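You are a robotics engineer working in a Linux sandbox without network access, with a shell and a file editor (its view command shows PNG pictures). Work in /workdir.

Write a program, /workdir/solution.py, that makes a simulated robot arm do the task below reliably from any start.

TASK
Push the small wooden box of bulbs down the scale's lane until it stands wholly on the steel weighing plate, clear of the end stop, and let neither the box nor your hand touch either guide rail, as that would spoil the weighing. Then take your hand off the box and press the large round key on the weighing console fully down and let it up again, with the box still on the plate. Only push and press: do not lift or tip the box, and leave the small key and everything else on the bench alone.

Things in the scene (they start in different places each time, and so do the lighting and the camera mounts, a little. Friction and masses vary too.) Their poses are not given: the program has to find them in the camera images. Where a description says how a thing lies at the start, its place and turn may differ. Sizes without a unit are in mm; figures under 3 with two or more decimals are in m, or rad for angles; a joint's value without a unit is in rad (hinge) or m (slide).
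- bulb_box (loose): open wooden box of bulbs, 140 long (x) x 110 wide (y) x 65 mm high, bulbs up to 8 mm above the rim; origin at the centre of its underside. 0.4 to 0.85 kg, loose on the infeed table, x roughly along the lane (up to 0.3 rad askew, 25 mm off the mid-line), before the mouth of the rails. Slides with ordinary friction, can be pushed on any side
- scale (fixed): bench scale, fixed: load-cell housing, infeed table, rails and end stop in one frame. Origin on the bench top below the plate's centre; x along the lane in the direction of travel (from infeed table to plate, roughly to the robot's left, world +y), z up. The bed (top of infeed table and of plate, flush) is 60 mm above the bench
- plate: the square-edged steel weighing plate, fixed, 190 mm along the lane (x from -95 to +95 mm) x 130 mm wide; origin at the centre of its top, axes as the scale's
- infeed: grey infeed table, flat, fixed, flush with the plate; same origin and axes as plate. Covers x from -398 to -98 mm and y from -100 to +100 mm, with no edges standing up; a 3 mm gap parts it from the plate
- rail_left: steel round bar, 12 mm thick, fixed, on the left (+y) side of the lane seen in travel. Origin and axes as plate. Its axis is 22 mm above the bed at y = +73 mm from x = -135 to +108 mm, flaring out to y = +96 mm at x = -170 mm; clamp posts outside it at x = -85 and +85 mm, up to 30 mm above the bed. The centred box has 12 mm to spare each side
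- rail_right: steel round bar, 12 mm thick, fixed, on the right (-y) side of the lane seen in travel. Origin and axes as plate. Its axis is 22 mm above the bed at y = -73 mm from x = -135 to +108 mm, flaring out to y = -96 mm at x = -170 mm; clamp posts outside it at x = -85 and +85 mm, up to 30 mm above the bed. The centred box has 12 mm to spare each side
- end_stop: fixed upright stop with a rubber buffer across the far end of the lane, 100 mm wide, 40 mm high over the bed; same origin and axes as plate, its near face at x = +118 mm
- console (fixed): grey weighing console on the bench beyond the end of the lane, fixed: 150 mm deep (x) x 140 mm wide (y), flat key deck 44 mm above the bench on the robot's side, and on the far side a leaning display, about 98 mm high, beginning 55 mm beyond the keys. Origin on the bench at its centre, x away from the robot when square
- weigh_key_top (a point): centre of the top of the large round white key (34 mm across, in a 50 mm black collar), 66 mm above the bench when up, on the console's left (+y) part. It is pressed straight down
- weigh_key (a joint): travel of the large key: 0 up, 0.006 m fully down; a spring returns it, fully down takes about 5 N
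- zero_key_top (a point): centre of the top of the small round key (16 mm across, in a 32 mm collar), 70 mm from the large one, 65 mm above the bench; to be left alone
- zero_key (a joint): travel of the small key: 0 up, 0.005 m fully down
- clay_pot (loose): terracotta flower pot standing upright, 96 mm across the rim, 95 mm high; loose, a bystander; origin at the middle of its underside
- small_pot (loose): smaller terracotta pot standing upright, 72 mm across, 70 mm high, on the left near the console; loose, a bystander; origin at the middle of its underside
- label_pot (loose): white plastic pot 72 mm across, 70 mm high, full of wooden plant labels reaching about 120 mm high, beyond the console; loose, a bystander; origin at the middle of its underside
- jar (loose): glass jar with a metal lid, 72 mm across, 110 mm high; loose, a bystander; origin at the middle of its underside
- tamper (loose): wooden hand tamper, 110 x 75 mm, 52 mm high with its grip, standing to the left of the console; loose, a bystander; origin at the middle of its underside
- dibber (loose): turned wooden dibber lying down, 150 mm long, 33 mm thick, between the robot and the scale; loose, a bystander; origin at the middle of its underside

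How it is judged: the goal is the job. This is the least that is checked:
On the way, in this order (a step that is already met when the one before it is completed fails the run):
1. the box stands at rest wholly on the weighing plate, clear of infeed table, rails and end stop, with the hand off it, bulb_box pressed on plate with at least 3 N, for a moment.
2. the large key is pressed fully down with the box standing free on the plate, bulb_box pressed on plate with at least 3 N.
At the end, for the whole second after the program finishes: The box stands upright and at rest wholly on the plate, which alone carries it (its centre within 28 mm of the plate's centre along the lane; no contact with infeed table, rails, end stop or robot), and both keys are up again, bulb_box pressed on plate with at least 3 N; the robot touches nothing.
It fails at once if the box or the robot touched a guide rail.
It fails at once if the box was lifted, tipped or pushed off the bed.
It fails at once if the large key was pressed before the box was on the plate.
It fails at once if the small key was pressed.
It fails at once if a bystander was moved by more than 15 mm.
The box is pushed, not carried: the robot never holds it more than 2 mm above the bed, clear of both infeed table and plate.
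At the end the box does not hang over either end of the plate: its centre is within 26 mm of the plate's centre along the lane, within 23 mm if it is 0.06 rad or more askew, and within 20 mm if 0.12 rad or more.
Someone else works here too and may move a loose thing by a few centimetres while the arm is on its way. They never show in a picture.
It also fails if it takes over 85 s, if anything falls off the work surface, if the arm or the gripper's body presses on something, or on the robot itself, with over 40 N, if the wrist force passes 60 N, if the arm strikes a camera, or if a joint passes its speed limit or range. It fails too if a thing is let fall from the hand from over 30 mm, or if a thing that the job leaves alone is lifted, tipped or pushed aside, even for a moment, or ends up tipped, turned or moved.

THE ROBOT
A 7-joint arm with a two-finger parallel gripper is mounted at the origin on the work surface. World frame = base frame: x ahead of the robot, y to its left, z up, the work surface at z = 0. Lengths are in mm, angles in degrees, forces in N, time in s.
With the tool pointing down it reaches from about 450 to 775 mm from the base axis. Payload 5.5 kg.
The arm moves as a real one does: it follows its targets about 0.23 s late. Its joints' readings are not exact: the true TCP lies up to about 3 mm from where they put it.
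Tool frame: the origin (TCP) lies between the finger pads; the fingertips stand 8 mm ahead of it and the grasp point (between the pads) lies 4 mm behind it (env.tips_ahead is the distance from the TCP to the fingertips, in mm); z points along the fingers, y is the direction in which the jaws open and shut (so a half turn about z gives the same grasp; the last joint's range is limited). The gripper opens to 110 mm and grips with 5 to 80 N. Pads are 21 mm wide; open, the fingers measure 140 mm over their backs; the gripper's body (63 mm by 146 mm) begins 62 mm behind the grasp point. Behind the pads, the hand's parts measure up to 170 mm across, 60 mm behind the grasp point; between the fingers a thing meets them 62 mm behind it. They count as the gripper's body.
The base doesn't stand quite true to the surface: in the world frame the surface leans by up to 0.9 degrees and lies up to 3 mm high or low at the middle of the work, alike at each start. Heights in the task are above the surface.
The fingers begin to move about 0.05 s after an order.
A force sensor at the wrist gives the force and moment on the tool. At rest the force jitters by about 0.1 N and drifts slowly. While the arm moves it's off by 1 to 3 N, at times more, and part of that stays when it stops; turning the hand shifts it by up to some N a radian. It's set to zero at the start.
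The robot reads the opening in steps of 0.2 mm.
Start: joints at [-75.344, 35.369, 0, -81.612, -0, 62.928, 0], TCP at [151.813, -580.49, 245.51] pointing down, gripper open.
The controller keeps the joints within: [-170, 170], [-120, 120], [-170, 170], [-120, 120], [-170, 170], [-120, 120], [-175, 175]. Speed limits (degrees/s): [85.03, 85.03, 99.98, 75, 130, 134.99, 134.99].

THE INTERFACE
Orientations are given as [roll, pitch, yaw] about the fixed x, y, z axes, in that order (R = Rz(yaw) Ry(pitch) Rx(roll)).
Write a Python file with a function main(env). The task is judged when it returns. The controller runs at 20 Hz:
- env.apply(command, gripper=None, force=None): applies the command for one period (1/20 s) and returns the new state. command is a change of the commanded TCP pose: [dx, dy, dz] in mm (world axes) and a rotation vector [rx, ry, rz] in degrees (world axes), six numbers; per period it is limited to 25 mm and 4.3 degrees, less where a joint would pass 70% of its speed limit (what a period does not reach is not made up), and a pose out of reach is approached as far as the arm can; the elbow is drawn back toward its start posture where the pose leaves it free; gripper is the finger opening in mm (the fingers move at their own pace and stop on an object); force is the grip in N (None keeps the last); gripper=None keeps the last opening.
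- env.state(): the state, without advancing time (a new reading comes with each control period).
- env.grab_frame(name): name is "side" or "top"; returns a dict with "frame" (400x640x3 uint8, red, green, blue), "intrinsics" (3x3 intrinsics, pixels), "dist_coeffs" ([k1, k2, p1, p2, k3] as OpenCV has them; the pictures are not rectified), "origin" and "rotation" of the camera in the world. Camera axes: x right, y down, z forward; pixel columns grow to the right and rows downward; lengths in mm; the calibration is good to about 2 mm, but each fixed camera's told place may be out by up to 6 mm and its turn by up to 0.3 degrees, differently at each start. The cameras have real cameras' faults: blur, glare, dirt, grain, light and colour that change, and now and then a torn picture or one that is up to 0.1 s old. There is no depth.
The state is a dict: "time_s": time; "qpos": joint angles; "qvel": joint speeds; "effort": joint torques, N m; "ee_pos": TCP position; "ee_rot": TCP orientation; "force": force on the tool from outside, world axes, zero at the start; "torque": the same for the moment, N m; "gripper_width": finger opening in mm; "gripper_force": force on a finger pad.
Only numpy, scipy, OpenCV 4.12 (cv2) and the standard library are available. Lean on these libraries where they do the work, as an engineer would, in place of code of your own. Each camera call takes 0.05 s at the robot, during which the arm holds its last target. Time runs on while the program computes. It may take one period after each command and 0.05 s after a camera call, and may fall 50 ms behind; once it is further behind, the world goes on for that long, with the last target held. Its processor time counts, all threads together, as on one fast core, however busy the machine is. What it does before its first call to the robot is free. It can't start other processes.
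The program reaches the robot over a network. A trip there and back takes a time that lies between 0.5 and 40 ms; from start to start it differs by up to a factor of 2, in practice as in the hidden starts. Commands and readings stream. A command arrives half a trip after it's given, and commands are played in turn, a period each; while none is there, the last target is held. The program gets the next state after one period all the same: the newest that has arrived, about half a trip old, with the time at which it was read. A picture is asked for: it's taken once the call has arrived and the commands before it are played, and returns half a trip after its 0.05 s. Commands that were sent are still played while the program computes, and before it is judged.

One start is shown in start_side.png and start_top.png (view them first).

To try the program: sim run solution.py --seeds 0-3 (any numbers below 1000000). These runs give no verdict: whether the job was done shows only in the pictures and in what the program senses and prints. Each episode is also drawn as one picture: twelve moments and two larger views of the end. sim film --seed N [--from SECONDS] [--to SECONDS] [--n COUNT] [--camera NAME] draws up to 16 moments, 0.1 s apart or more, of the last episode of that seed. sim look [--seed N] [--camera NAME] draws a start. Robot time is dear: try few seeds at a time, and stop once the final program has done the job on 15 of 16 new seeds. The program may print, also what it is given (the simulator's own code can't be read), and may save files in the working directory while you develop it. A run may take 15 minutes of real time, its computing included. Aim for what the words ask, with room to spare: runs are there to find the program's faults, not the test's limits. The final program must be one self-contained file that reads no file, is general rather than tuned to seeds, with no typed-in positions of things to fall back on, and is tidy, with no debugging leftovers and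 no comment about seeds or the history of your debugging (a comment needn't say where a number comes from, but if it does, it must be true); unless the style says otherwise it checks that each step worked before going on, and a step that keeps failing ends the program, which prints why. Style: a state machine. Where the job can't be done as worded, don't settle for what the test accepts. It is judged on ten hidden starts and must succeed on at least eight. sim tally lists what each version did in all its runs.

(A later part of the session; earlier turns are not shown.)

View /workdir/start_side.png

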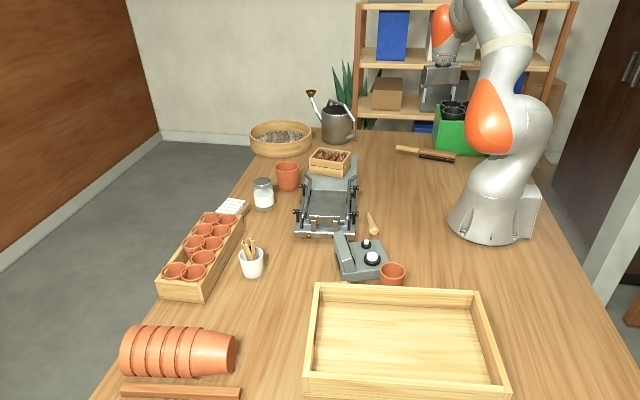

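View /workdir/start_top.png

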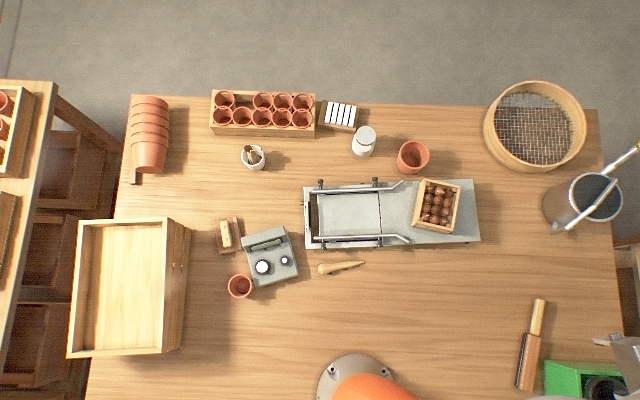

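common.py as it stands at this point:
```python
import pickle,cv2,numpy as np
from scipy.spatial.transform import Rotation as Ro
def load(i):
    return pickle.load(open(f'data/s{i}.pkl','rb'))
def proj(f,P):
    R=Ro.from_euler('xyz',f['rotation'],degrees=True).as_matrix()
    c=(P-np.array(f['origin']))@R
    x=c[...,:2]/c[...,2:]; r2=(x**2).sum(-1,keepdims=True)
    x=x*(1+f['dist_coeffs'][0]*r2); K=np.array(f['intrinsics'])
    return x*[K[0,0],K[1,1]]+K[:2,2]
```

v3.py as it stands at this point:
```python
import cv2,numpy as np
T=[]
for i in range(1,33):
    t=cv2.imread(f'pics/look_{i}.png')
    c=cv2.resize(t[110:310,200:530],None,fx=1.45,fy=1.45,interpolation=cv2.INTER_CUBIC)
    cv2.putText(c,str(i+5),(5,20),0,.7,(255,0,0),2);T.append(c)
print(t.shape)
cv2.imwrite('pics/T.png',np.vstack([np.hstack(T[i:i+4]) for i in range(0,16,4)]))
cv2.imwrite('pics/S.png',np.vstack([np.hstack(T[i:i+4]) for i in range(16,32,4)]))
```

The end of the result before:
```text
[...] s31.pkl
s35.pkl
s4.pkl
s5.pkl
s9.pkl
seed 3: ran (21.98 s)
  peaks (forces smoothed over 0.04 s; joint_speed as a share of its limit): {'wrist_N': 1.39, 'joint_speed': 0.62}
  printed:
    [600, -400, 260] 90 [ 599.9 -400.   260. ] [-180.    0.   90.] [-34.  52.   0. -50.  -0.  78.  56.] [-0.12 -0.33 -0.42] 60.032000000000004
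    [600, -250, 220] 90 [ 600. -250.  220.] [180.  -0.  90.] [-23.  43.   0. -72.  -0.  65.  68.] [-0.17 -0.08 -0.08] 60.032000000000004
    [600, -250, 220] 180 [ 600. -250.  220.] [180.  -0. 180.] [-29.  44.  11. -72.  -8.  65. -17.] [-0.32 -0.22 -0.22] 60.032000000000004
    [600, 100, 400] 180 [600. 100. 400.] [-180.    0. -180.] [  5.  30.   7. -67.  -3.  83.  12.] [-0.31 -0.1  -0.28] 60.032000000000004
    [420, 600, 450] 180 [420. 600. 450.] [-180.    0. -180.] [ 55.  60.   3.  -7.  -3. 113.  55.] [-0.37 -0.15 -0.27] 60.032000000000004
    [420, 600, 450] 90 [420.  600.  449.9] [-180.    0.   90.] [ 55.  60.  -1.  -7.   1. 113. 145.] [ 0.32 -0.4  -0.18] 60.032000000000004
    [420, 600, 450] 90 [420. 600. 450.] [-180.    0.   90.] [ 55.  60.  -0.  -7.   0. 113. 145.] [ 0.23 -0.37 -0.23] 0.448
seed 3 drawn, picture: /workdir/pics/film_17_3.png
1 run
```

```bash
cd /workdir; cat > v4.py <<'E'
from common import *
log,shots=pickle.load(open('data/h3.pkl','rb'))
A=[]
for s,fr in shots[4:]:
    f=fr['side'][0];t=np.mean([f['frame'] for f in fr['side']],0).astype(np.float32)
    p=np.array(s['ee_pos'])
    Z,X=np.meshgrid(np.arange(150,-30,-.3),np.arange(100,-100,-.3),indexing='ij')
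    uv=proj(f,np.stack([p[0]+X,p[1]+0*X,p[2]+Z],-1)).astype(np.float32)
    a=cv2.remap(t,uv[...,0],uv[...,1],cv2.INTER_CUBIC).clip(0,255).astype(np.uint8)
    cv2.drawMarker(a,(333,500),(255,0,0)); A.append(a)
B=[np.hstack([cv2.resize(fr['top'][0]['frame'][100:400,250:640],(667,513)) for s,fr in shots[:3]])]
B.append(np.hstack([cv2.resize(fr['side'][0]['frame'][50:250,220:480],(667,513)) for s,fr in shots[:3]]))
cv2.imwrite('pics/T.png',np.vstack([np.hstack(A)]+B)[...,::-1])
for p,s in log[:58:2]: print(s['time_s'],np.round(p,1),np.round(s['ee_pos'],1),np.round(s['force'],1))
E
python3 v4.py
```

View /workdir/pics/T.png

View /workdir/pics/film_17_3.png

```text
0.05 [ 152.7 -580.2  245.5] [ 151.8 -580.5  245.5] [ 0.  -0.   0.1]
0.15 [ 159.  -577.6  245.7] [ 152.1 -580.4  245.5] [-0.6 -0.2  0.1]
0.25 [ 171.1 -572.7  246.1] [ 154.4 -579.5  245.6] [-1.4 -0.1 -0.3]
0.35 [ 188.2 -565.8  246.7] [ 160.5 -577.   245.8] [-1.5 -0.6 -0.8]
0.45 [ 209.7 -557.2  247.4] [ 171.4 -572.8  246.1] [-1.5 -0.8 -0.5]
0.55 [ 234.9 -547.   248.2] [ 186.9 -566.7  246.7] [-1.1 -0.1  0.7]
0.65 [ 263.1 -535.7  249.1] [ 206.8 -559.   247.3] [-0.5 -0.2  0.3]
0.75 [ 293.6 -523.4  250.1] [ 230.5 -549.7  248.1] [-0.9 -0.4  0.3]
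0.85 [ 325.9 -510.4  251.1] [ 257.4 -539.3  248.9] [-0.5  2.2 -0.9]
0.95 [ 359.1 -497.   252.2] [ 286.8 -527.7  249.9] [-0.4 -0.1 -0.5]
1.05 [ 392.7 -483.5  253.3] [ 318.  -515.4  250.9] [-0.6  0.5 -1.9]
1.15 [ 426.  -470.1  254.4] [ 350.4 -502.6  252. ] [-0.6  0.2 -0.5]
1.25 [ 458.2 -457.1  255.4] [ 383.3 -489.5  253. ] [-0.4 -0.6  0.7]
1.35 [ 488.8 -444.8  256.4] [ 416.2 -476.4  254.2] [-0.3 -0.8  1.5]
1.45 [ 517.  -433.4  257.3] [ 448.2 -463.5  255.2] [ 1.8 -0.5  0.3]
1.55 [ 542.1 -423.3  258.1] [ 478.7 -451.1  256.3] [ 0.8 -1.5 -0.5]
1.65 [ 563.6 -414.6  258.8] [ 507.1 -439.5  257.2] [-0.5  0.1  0.6]
1.75 [ 580.7 -407.8  259.4] [ 532.7 -428.9  258. ] [ 1.4 -0.6  0.7]
1.85 [ 592.8 -402.9  259.8] [ 554.7 -419.8  258.7] [ 0.7 -1.1  0.1]
1.95 [ 599.2 -400.3  260. ] [ 572.5 -412.2  259.2] [ 1.6 -1.1 -0.1]
2.05 [ 600. -400.  260.] [ 585.4 -406.5  259.6] [ 0.4  0.5 -0.3]
2.15 [ 600. -400.  260.] [ 593.1 -403.1  259.7] [0.4 0.3 0.1]
2.25 [ 600. -400.  260.] [ 596.9 -401.4  259.9] [ 0.5  0.3 -0. ]
2.35 [ 600. -400.  260.] [ 598.6 -400.6  259.9] [ 0.2  0.1 -0.2]
2.45 [ 600. -400.  260.] [ 599.4 -400.2  260. ] [-0.1 -0.3 -0.2]
2.55 [ 600. -400.  260.] [ 599.7 -400.1  260. ] [-0.2 -0.2 -0.2]
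2.65 [ 600. -400.  260.] [ 599.9 -400.1  260. ] [-0.  -0.1 -0.4]
2.75 [ 600. -400.  260.] [ 599.9 -400.   260. ] [-0.2 -0.2 -0.3]
3.2167 [ 600.  -398.9  259.7] [ 600. -400.  260.] [-0.1 -0.3 -0.2]
```

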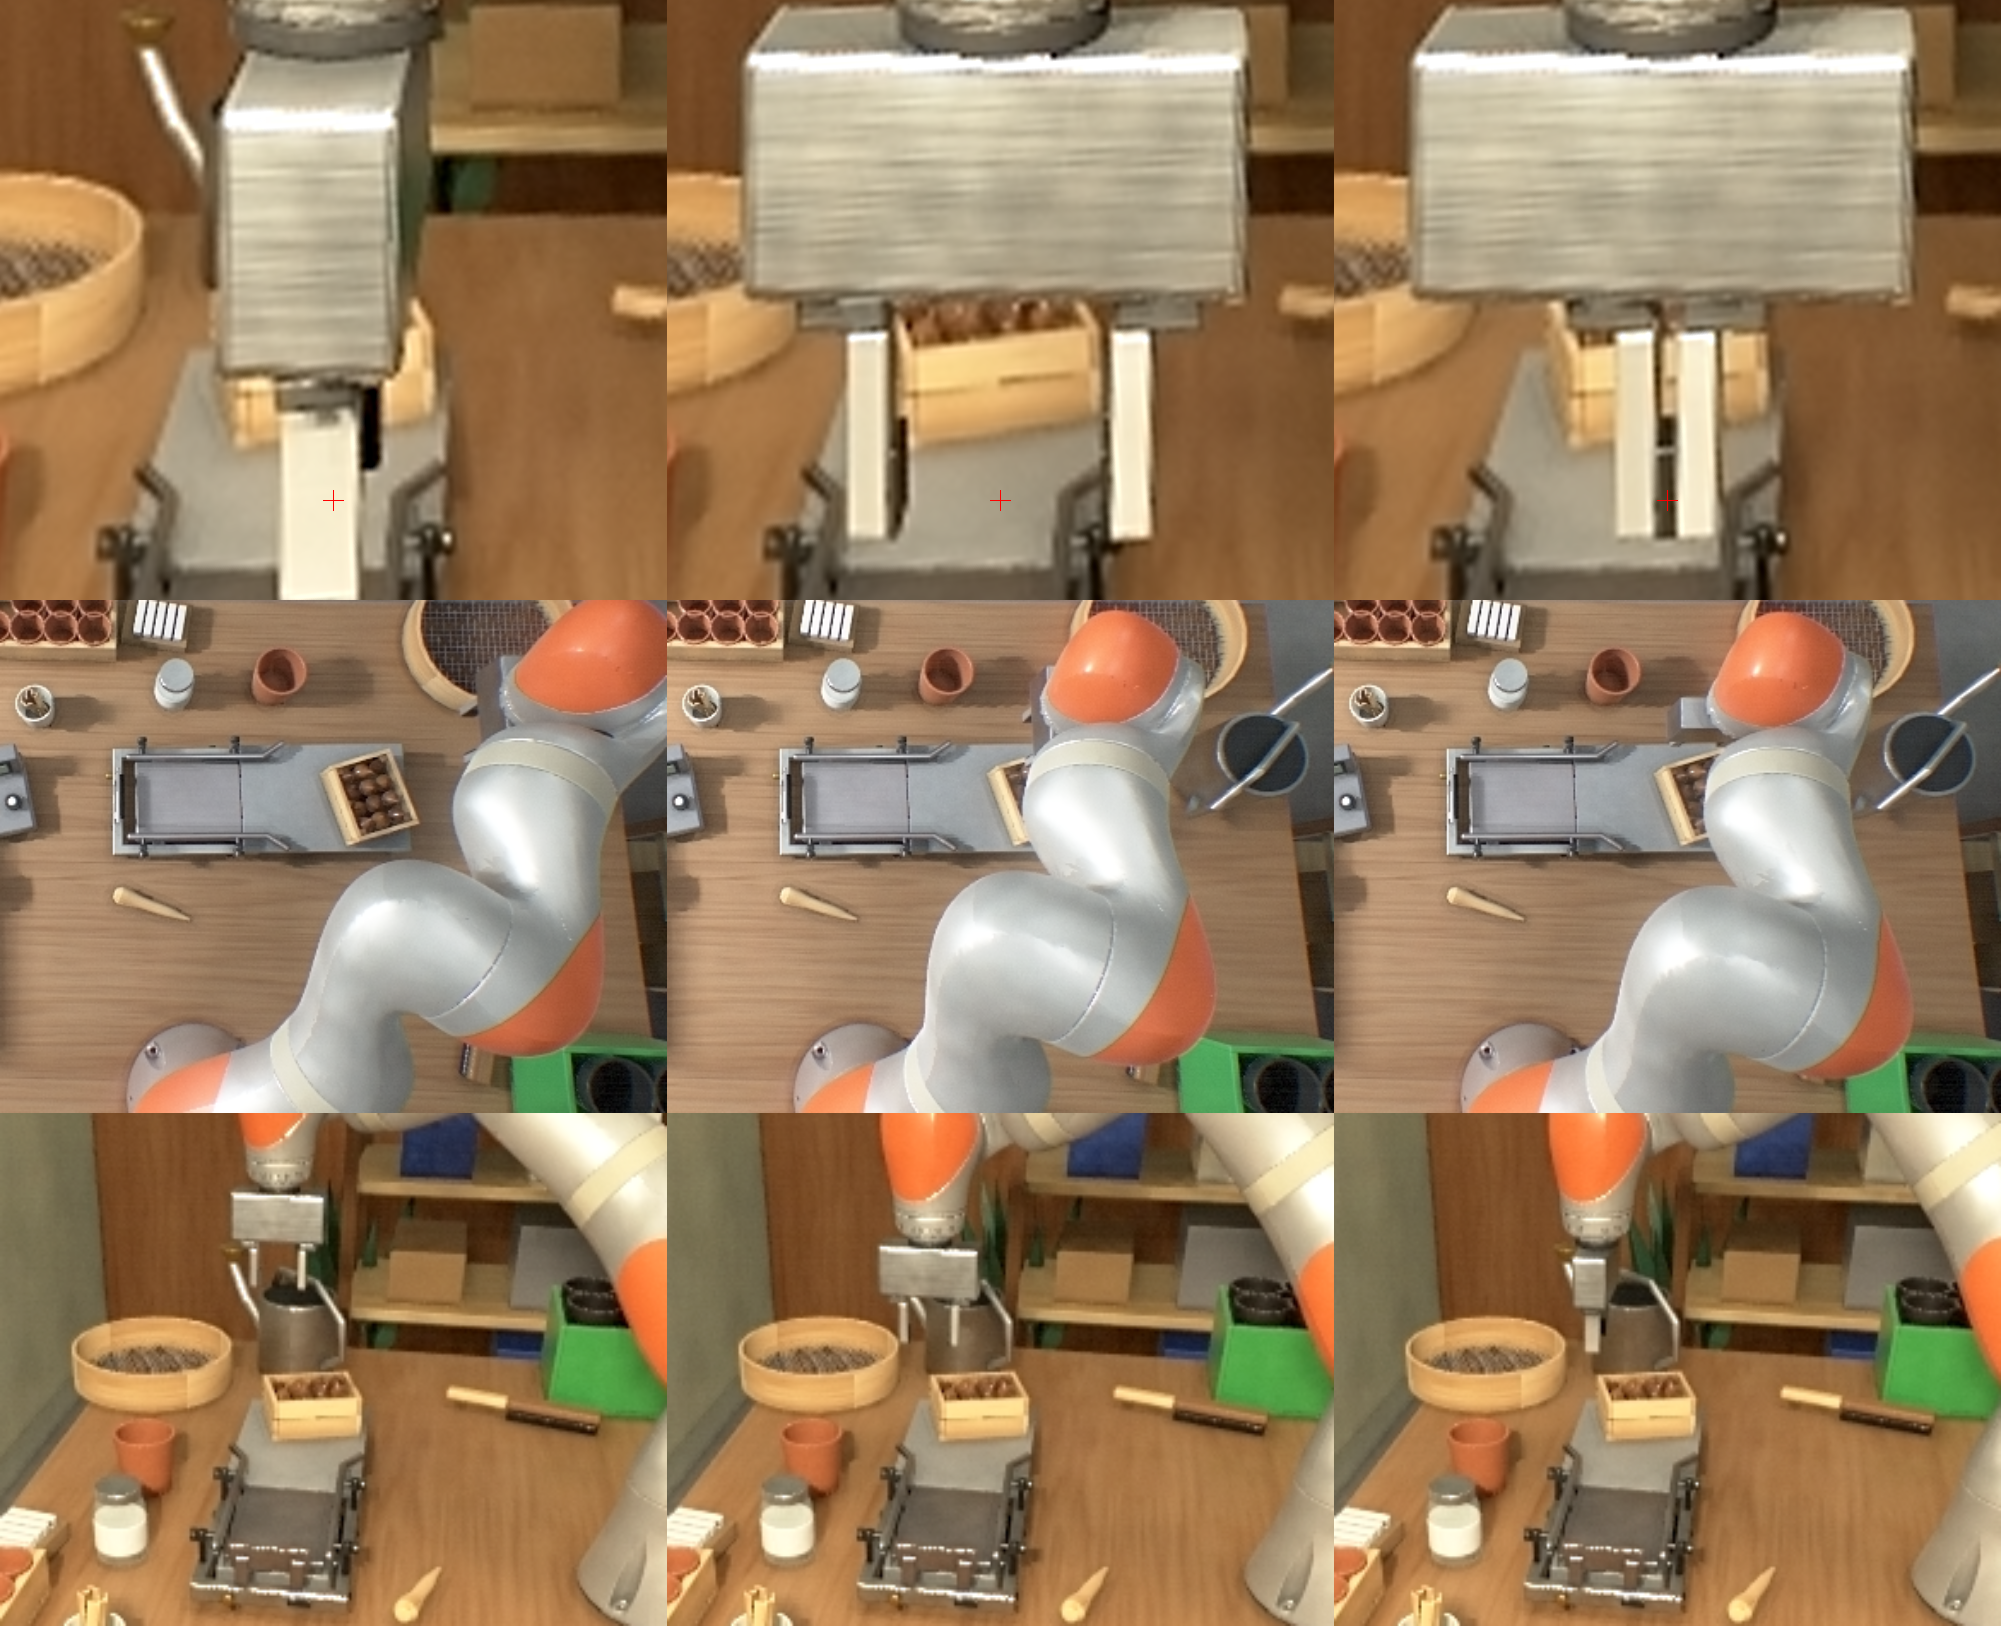

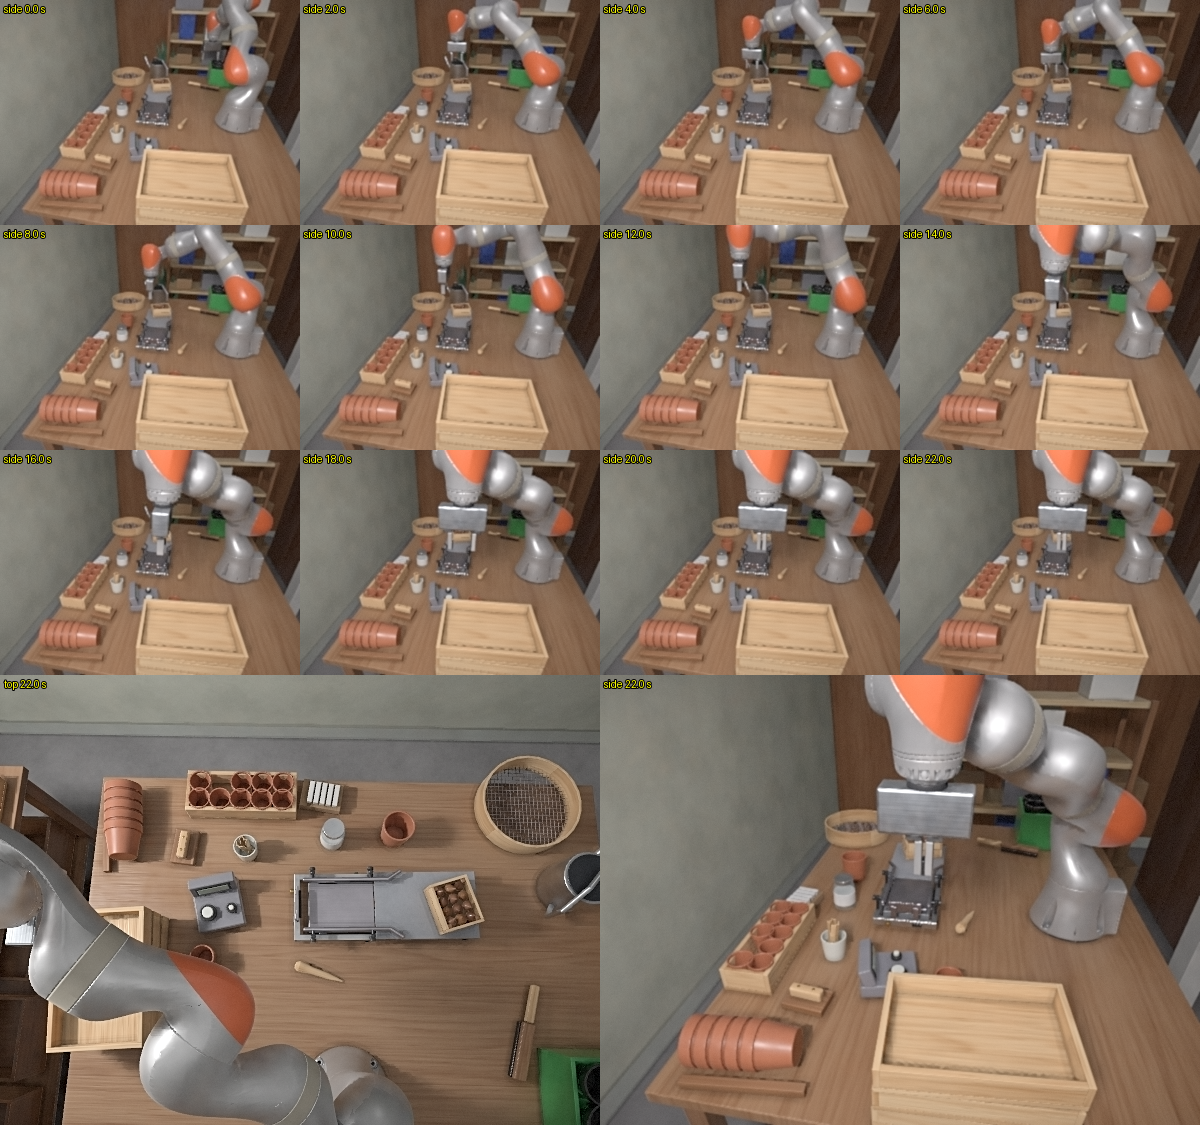

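```bash
cd /workdir; cat > v5.py <<'E'
from common import *
import glob,re
from scipy.optimize import minimize
seeds=sorted(int(re.findall(r'\d+',p)[0]) for p in glob.glob('data/s*.pkl'))
def rect(f,t,X,Y,z):
    uv=proj(f,np.stack([X,Y,0*X+z],-1)).astype(np.float32)
    return cv2.remap(t,uv[...,0],uv[...,1],cv2.INTER_CUBIC)
res={};TT=[];SS=[]
for i in seeds:
    s,fr=load(i); f=fr['top'][0]
    t=np.median([f['frame'] for f in fr['top']],0).astype(np.float32)
    X,Y=np.meshgrid(np.arange(300,900,3.),np.arange(-500,400,3.))
    r=rect(f,t,X,Y,60); w=cv2.GaussianBlur(r[...,2]-r[...,0],(0,0),1)
    best=(-9,)
    for a in np.arange(65,115,.5):
        c,sn=np.cos(np.radians(a)),np.sin(np.radians(a))
        u,v=np.meshgrid(np.arange(-60,61)*3.,np.arange(-100,101)*3.)
        lx=u*c+v*sn-131; ly=-u*sn+v*c
        d=np.maximum(abs(lx+131)-267,abs(ly)-100)
        T=(-d*np.exp(-d*d/50)).astype(np.float32)
        m=cv2.matchTemplate(w,T,cv2.TM_CCORR); _,v,_,l=cv2.minMaxLoc(m)
        if v>best[0]: best=(v,300+3*(l[0]+60)+131*c,-500+3*(l[1]+100)+131*sn,a)
    print(i,np.round(best,1)); res[i]=best[1:]
    x,y,a=best[1:];c,sn=np.cos(np.radians(a)),np.sin(np.radians(a))
    lx,ly=np.meshgrid(np.arange(160,-420,-1/3),np.arange(-130,130,1/3))
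    TT.append(rect(f,t,x+lx*c-ly*sn,y+lx*sn+ly*c,60))
    f=fr['side'][0];t=np.median([f['frame'] for f in fr['side']],0).astype(np.float32)
    SS.append(rect(f,t,x+lx*c-ly*sn,y+lx*sn+ly*c,60))
    if i==3: print([[np.abs(g['frame'].astype(float)-fr[n][0]['frame']).mean().round(1) for g in fr[n]] for n in fr],[g['origin'] for g in fr['top']])
m=np.median(TT,0).clip(0,255).astype(np.uint8).copy()
for x in range(150,-420,-50): cv2.putText(m,str(x),(int((160-x)*3),20),0,.5,(255,0,0));cv2.line(m,(int((160-x)*3),0),(int((160-x)*3),30),(255,0,0))
for y in (-100,-65,0,65,100): cv2.line(m,(0,(y+130)*3),(30,(y+130)*3),(255,0,0))
cv2.imwrite('pics/T.png',np.vstack([m,SS[0].clip(0,255).astype(np.uint8)])[...,::-1])
A=[]
for i in (0,4,9,11,18,22):
    s,fr=load(i); t=np.median([f['frame'] for f in fr['side']],0).astype(np.uint8)
    A.append(cv2.resize(t[135:300,270:400],None,fx=5,fy=5,interpolation=cv2.INTER_CUBIC))
cv2.imwrite('pics/S.png',np.vstack([np.hstack(A[:3]),np.hstack(A[3:])])[...,::-1])
E
python3 v5.py
```

View /workdir/pics/T.png

View /workdir/pics/S.png

```text
0 [1.526474e+05 5.373000e+02 5.090000e+01 9.250000e+01]
1 [1.653253e+05 5.383000e+02 8.800000e+01 1.000000e+02]
2 [1.363153e+05 5.469000e+02 7.390000e+01 9.750000e+01]
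3 [1.379178e+05 5.223000e+02 2.090000e+01 9.250000e+01]
[[np.float64(0.0), np.float64(11.2), np.float64(9.6), np.float64(10.3), np.float64(2.3)], [np.float64(0.0), np.float64(9.3), np.float64(1.6), np.float64(1.6), np.float64(1.6)]] [array([ 296.52585399,  138.19530572, 1290.34887994]), array([ 296.52585399,  138.19530572, 1290.34887994]), array([ 296.52585399,  138.19530572, 1290.34887994]), array([ 296.52585399,  138.19530572, 1290.34887994]), array([ 296.52585399,  138.19530572, 1290.34887994])]
4 [1.391155e+05 5.594000e+02 4.360000e+01 8.150000e+01]
5 [1.45355e+05 5.51400e+02 3.85000e+01 8.50000e+01]
9 [1.601244e+05 5.473000e+02 8.200000e+01 1.000000e+02]
11 [1.196823e+05 5.155000e+02 4.340000e+01 8.100000e+01]
12 [1.704852e+05 5.297000e+02 8.030000e+01 8.400000e+01]
13 [1.381742e+05 5.641000e+02 7.470000e+01 8.600000e+01]
18 [1.538136e+05 5.372000e+02 6.470000e+01 8.200000e+01]
20 [1.307629e+05 5.306000e+02 3.900000e+01 9.150000e+01]
22 [1.429207e+05 5.424000e+02 5.220000e+01 9.950000e+01]
23 [1.465562e+05 5.511000e+02 4.990000e+01 8.250000e+01]
31 [1.432356e+05 5.700000e+02 1.200000e+01 9.000000e+01]
35 [1.339334e+05 5.353000e+02 4.300000e+01 1.000000e+02]
```

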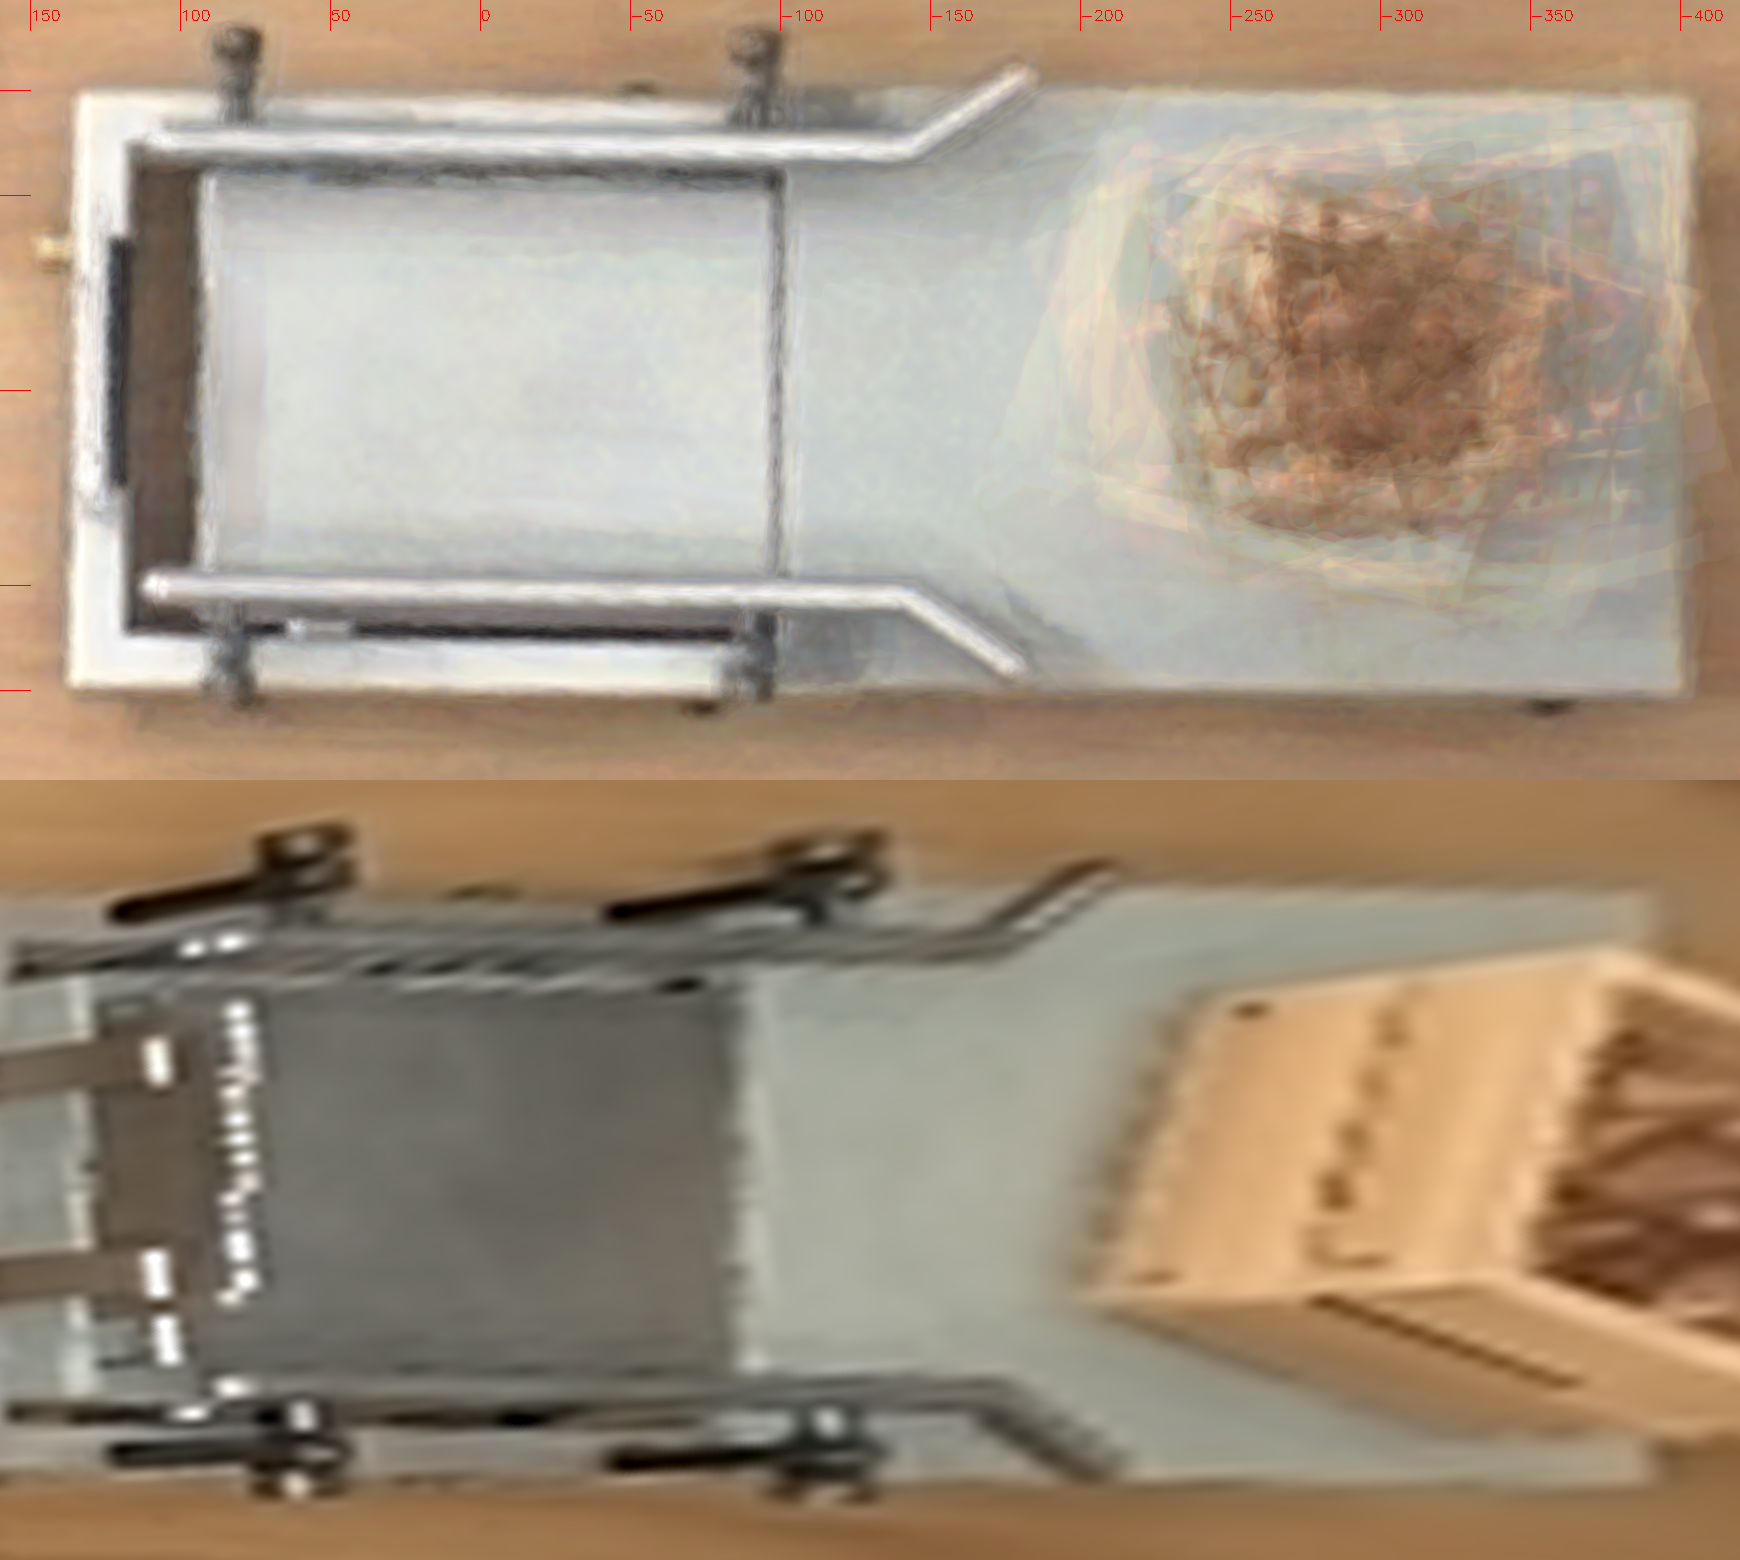

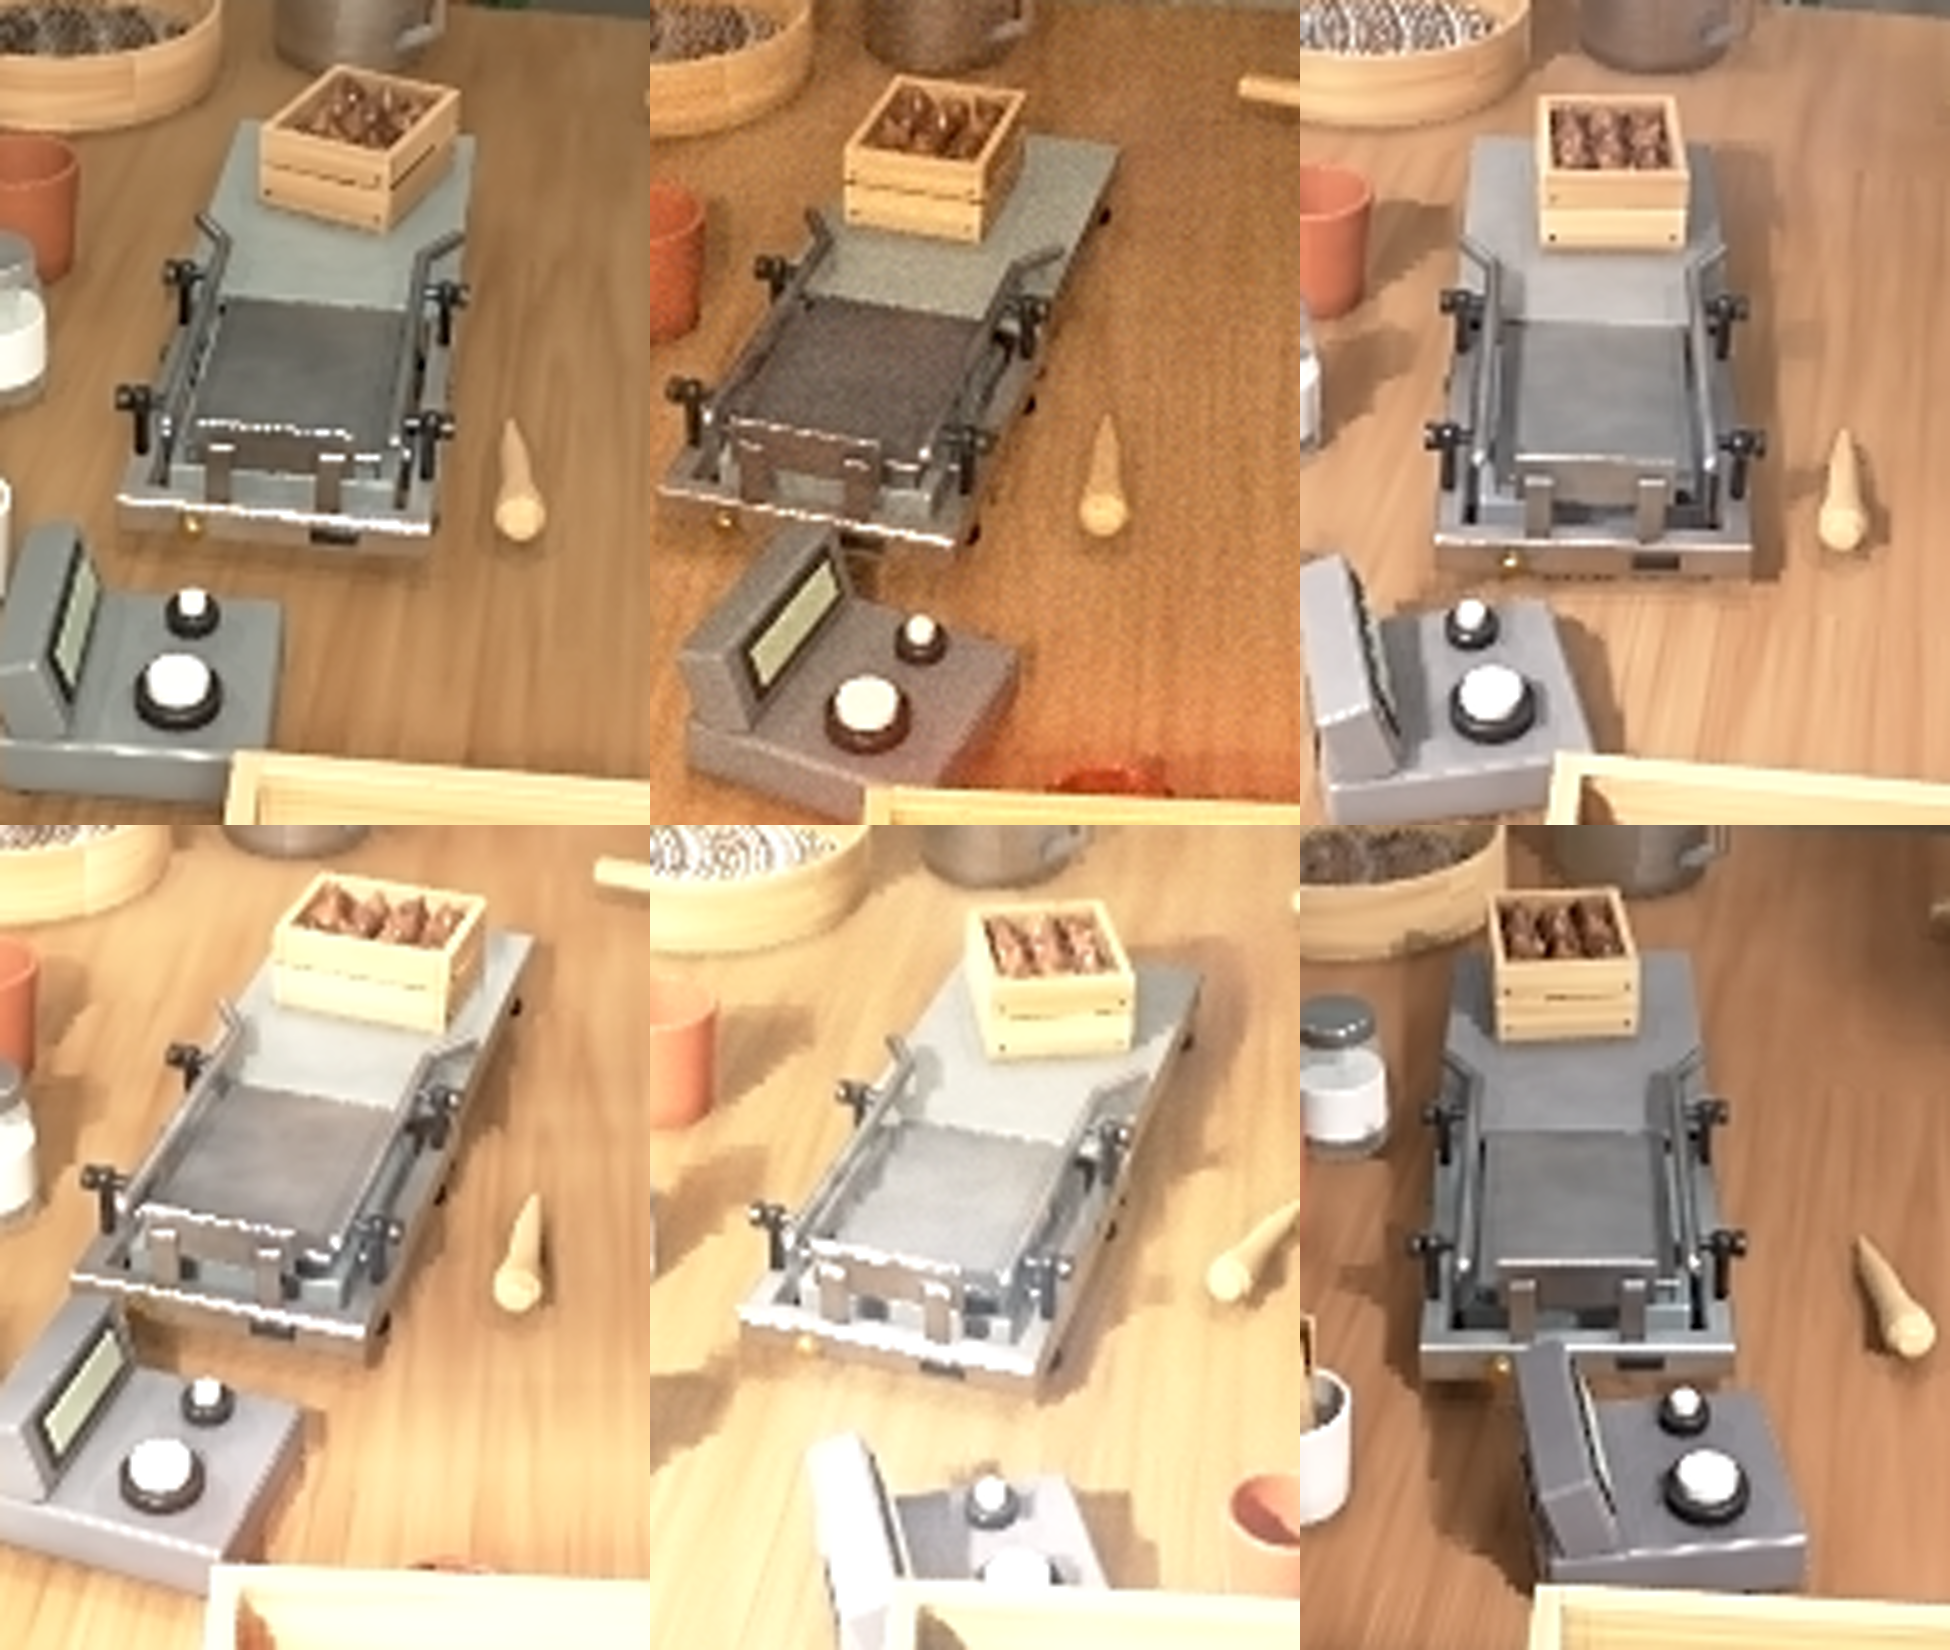

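```bash
cd /workdir; cat > v6.py <<'E'
from common import *
import glob,re
seeds=sorted(int(re.findall(r'\d+',p)[0]) for p in glob.glob('data/s*.pkl'))
bad=[]
for i in seeds:
    s,fr=load(i)
    for n in fr:
        G=[f['frame'].mean(2).astype(np.float32) for f in fr[n]]; m=np.median(G,0)
        o=[]
        for g in G:
            sh=[cv2.phaseCorrelate(m[a:a+100].copy(),g[a:a+100].copy())[0] for a in (0,100,200,300)]
            e=np.abs(sh).max(); o.append('%.2f/%.2f'%(g.mean()/m.mean(),e))
            if e>1: bad.append(np.hstack([g,128+2*(g-m)]))
        print(i,n,o)
if bad: cv2.imwrite('pics/T.png',np.vstack(bad[:3]).clip(0,255))
E
python3 v6.py
```

```text
0 top ['1.00/0.00', '0.92/0.03', '1.04/0.02', '1.03/0.01', '0.98/0.01']
0 side ['1.00/0.00', '1.18/0.02', '0.92/0.01', '0.98/0.01', '1.11/0.02']
1 top ['1.00/0.01', '1.00/0.01', '1.00/0.01', '0.98/0.02', '1.00/0.01']
1 side ['1.00/0.01', '0.88/0.02', '1.00/0.01', '1.02/0.01', '1.01/0.01']
2 top ['0.93/0.03', '1.04/0.04', '1.01/0.04', '1.00/0.03', '1.00/0.02']
2 side ['0.94/0.01', '1.00/0.00', '1.00/0.01', '1.03/0.01', '0.88/0.04']
3 top ['1.01/0.01', '0.92/0.02', '0.94/0.02', '1.08/0.02', '1.01/0.02']
3 side ['1.00/0.02', '0.94/0.01', '1.00/0.01', '1.00/0.01', '1.00/0.01']
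4 top ['1.00/0.01', '1.01/0.01', '1.00/0.00', '1.01/0.01', '0.99/0.01']
4 side ['1.01/0.03', '1.01/0.02', '0.92/0.04', '1.19/0.03', '0.97/0.03']
5 top ['1.00/0.00', '1.00/0.00', '0.99/0.03', '1.00/0.00', '1.00/0.00']
5 side ['1.01/0.02', '1.01/0.02', '0.96/0.02', '1.06/0.02', '0.85/0.03']
9 top ['1.03/0.05', '1.00/0.03', '0.95/0.04', '1.01/0.06', '0.98/0.05']
9 side ['1.00/0.00', '1.01/0.00', '1.01/0.01', '0.85/0.02', '1.00/0.00']
11 top ['0.99/0.06', '0.98/0.09', '0.99/0.03', '0.98/0.07', '1.00/0.02']
11 side ['0.95/0.02', '1.01/0.05', '1.07/0.03', '0.91/0.04', '1.00/0.03']
12 top ['1.00/0.02', '0.97/0.02', '1.00/0.02', '1.00/0.02', '1.00/0.02']
12 side ['0.97/0.02', '1.16/0.04', '0.99/0.01', '1.00/0.01', '0.99/0.01']
13 top ['0.97/0.07', '0.98/0.02', '1.07/0.03', '1.05/0.05', '0.95/0.05']
13 side ['1.00/0.00', '1.00/0.00', '1.00/0.00', '1.00/0.01', '0.92/0.02']
18 top ['0.98/0.03', '1.03/0.03', '1.00/0.01', '1.01/0.02', '0.95/0.03']
18 side ['0.99/0.01', '1.01/0.02', '0.99/0.01', '1.02/0.02', '0.99/0.01']
20 top ['0.99/0.04', '1.00/0.06', '0.99/0.02', '0.98/0.05', '0.99/0.02']
20 side ['1.00/0.00', '0.95/0.01', '0.69/0.03', '1.00/0.00', '1.00/0.00']
22 top ['0.95/0.03', '1.01/0.03', '1.06/0.02', '1.00/0.03', '1.00/0.01']
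22 side ['1.00/0.00', '0.98/0.01', '1.00/0.01', '0.99/0.01', '1.03/0.01']
23 top ['1.00/0.01', '1.00/0.01', '1.00/0.00', '1.00/0.01', '1.02/0.01']
23 side ['1.00/0.01', '0.92/0.02', '1.17/0.03', '0.94/0.01', '1.01/0.01']
31 top ['1.00/0.04', '1.02/0.03', '1.00/0.03', '0.98/0.02', '1.00/0.03']
31 side ['1.10/0.07', '0.89/0.04', '1.07/0.05', '1.00/0.00', '0.81/0.05']
35 top ['0.99/0.01', '1.08/0.04', '0.99/0.01', '0.99/0.02', '0.99/0.02']
35 side ['1.02/0.00', '1.00/0.01', '0.94/0.01', '1.00/0.00', '1.00/0.01']
```

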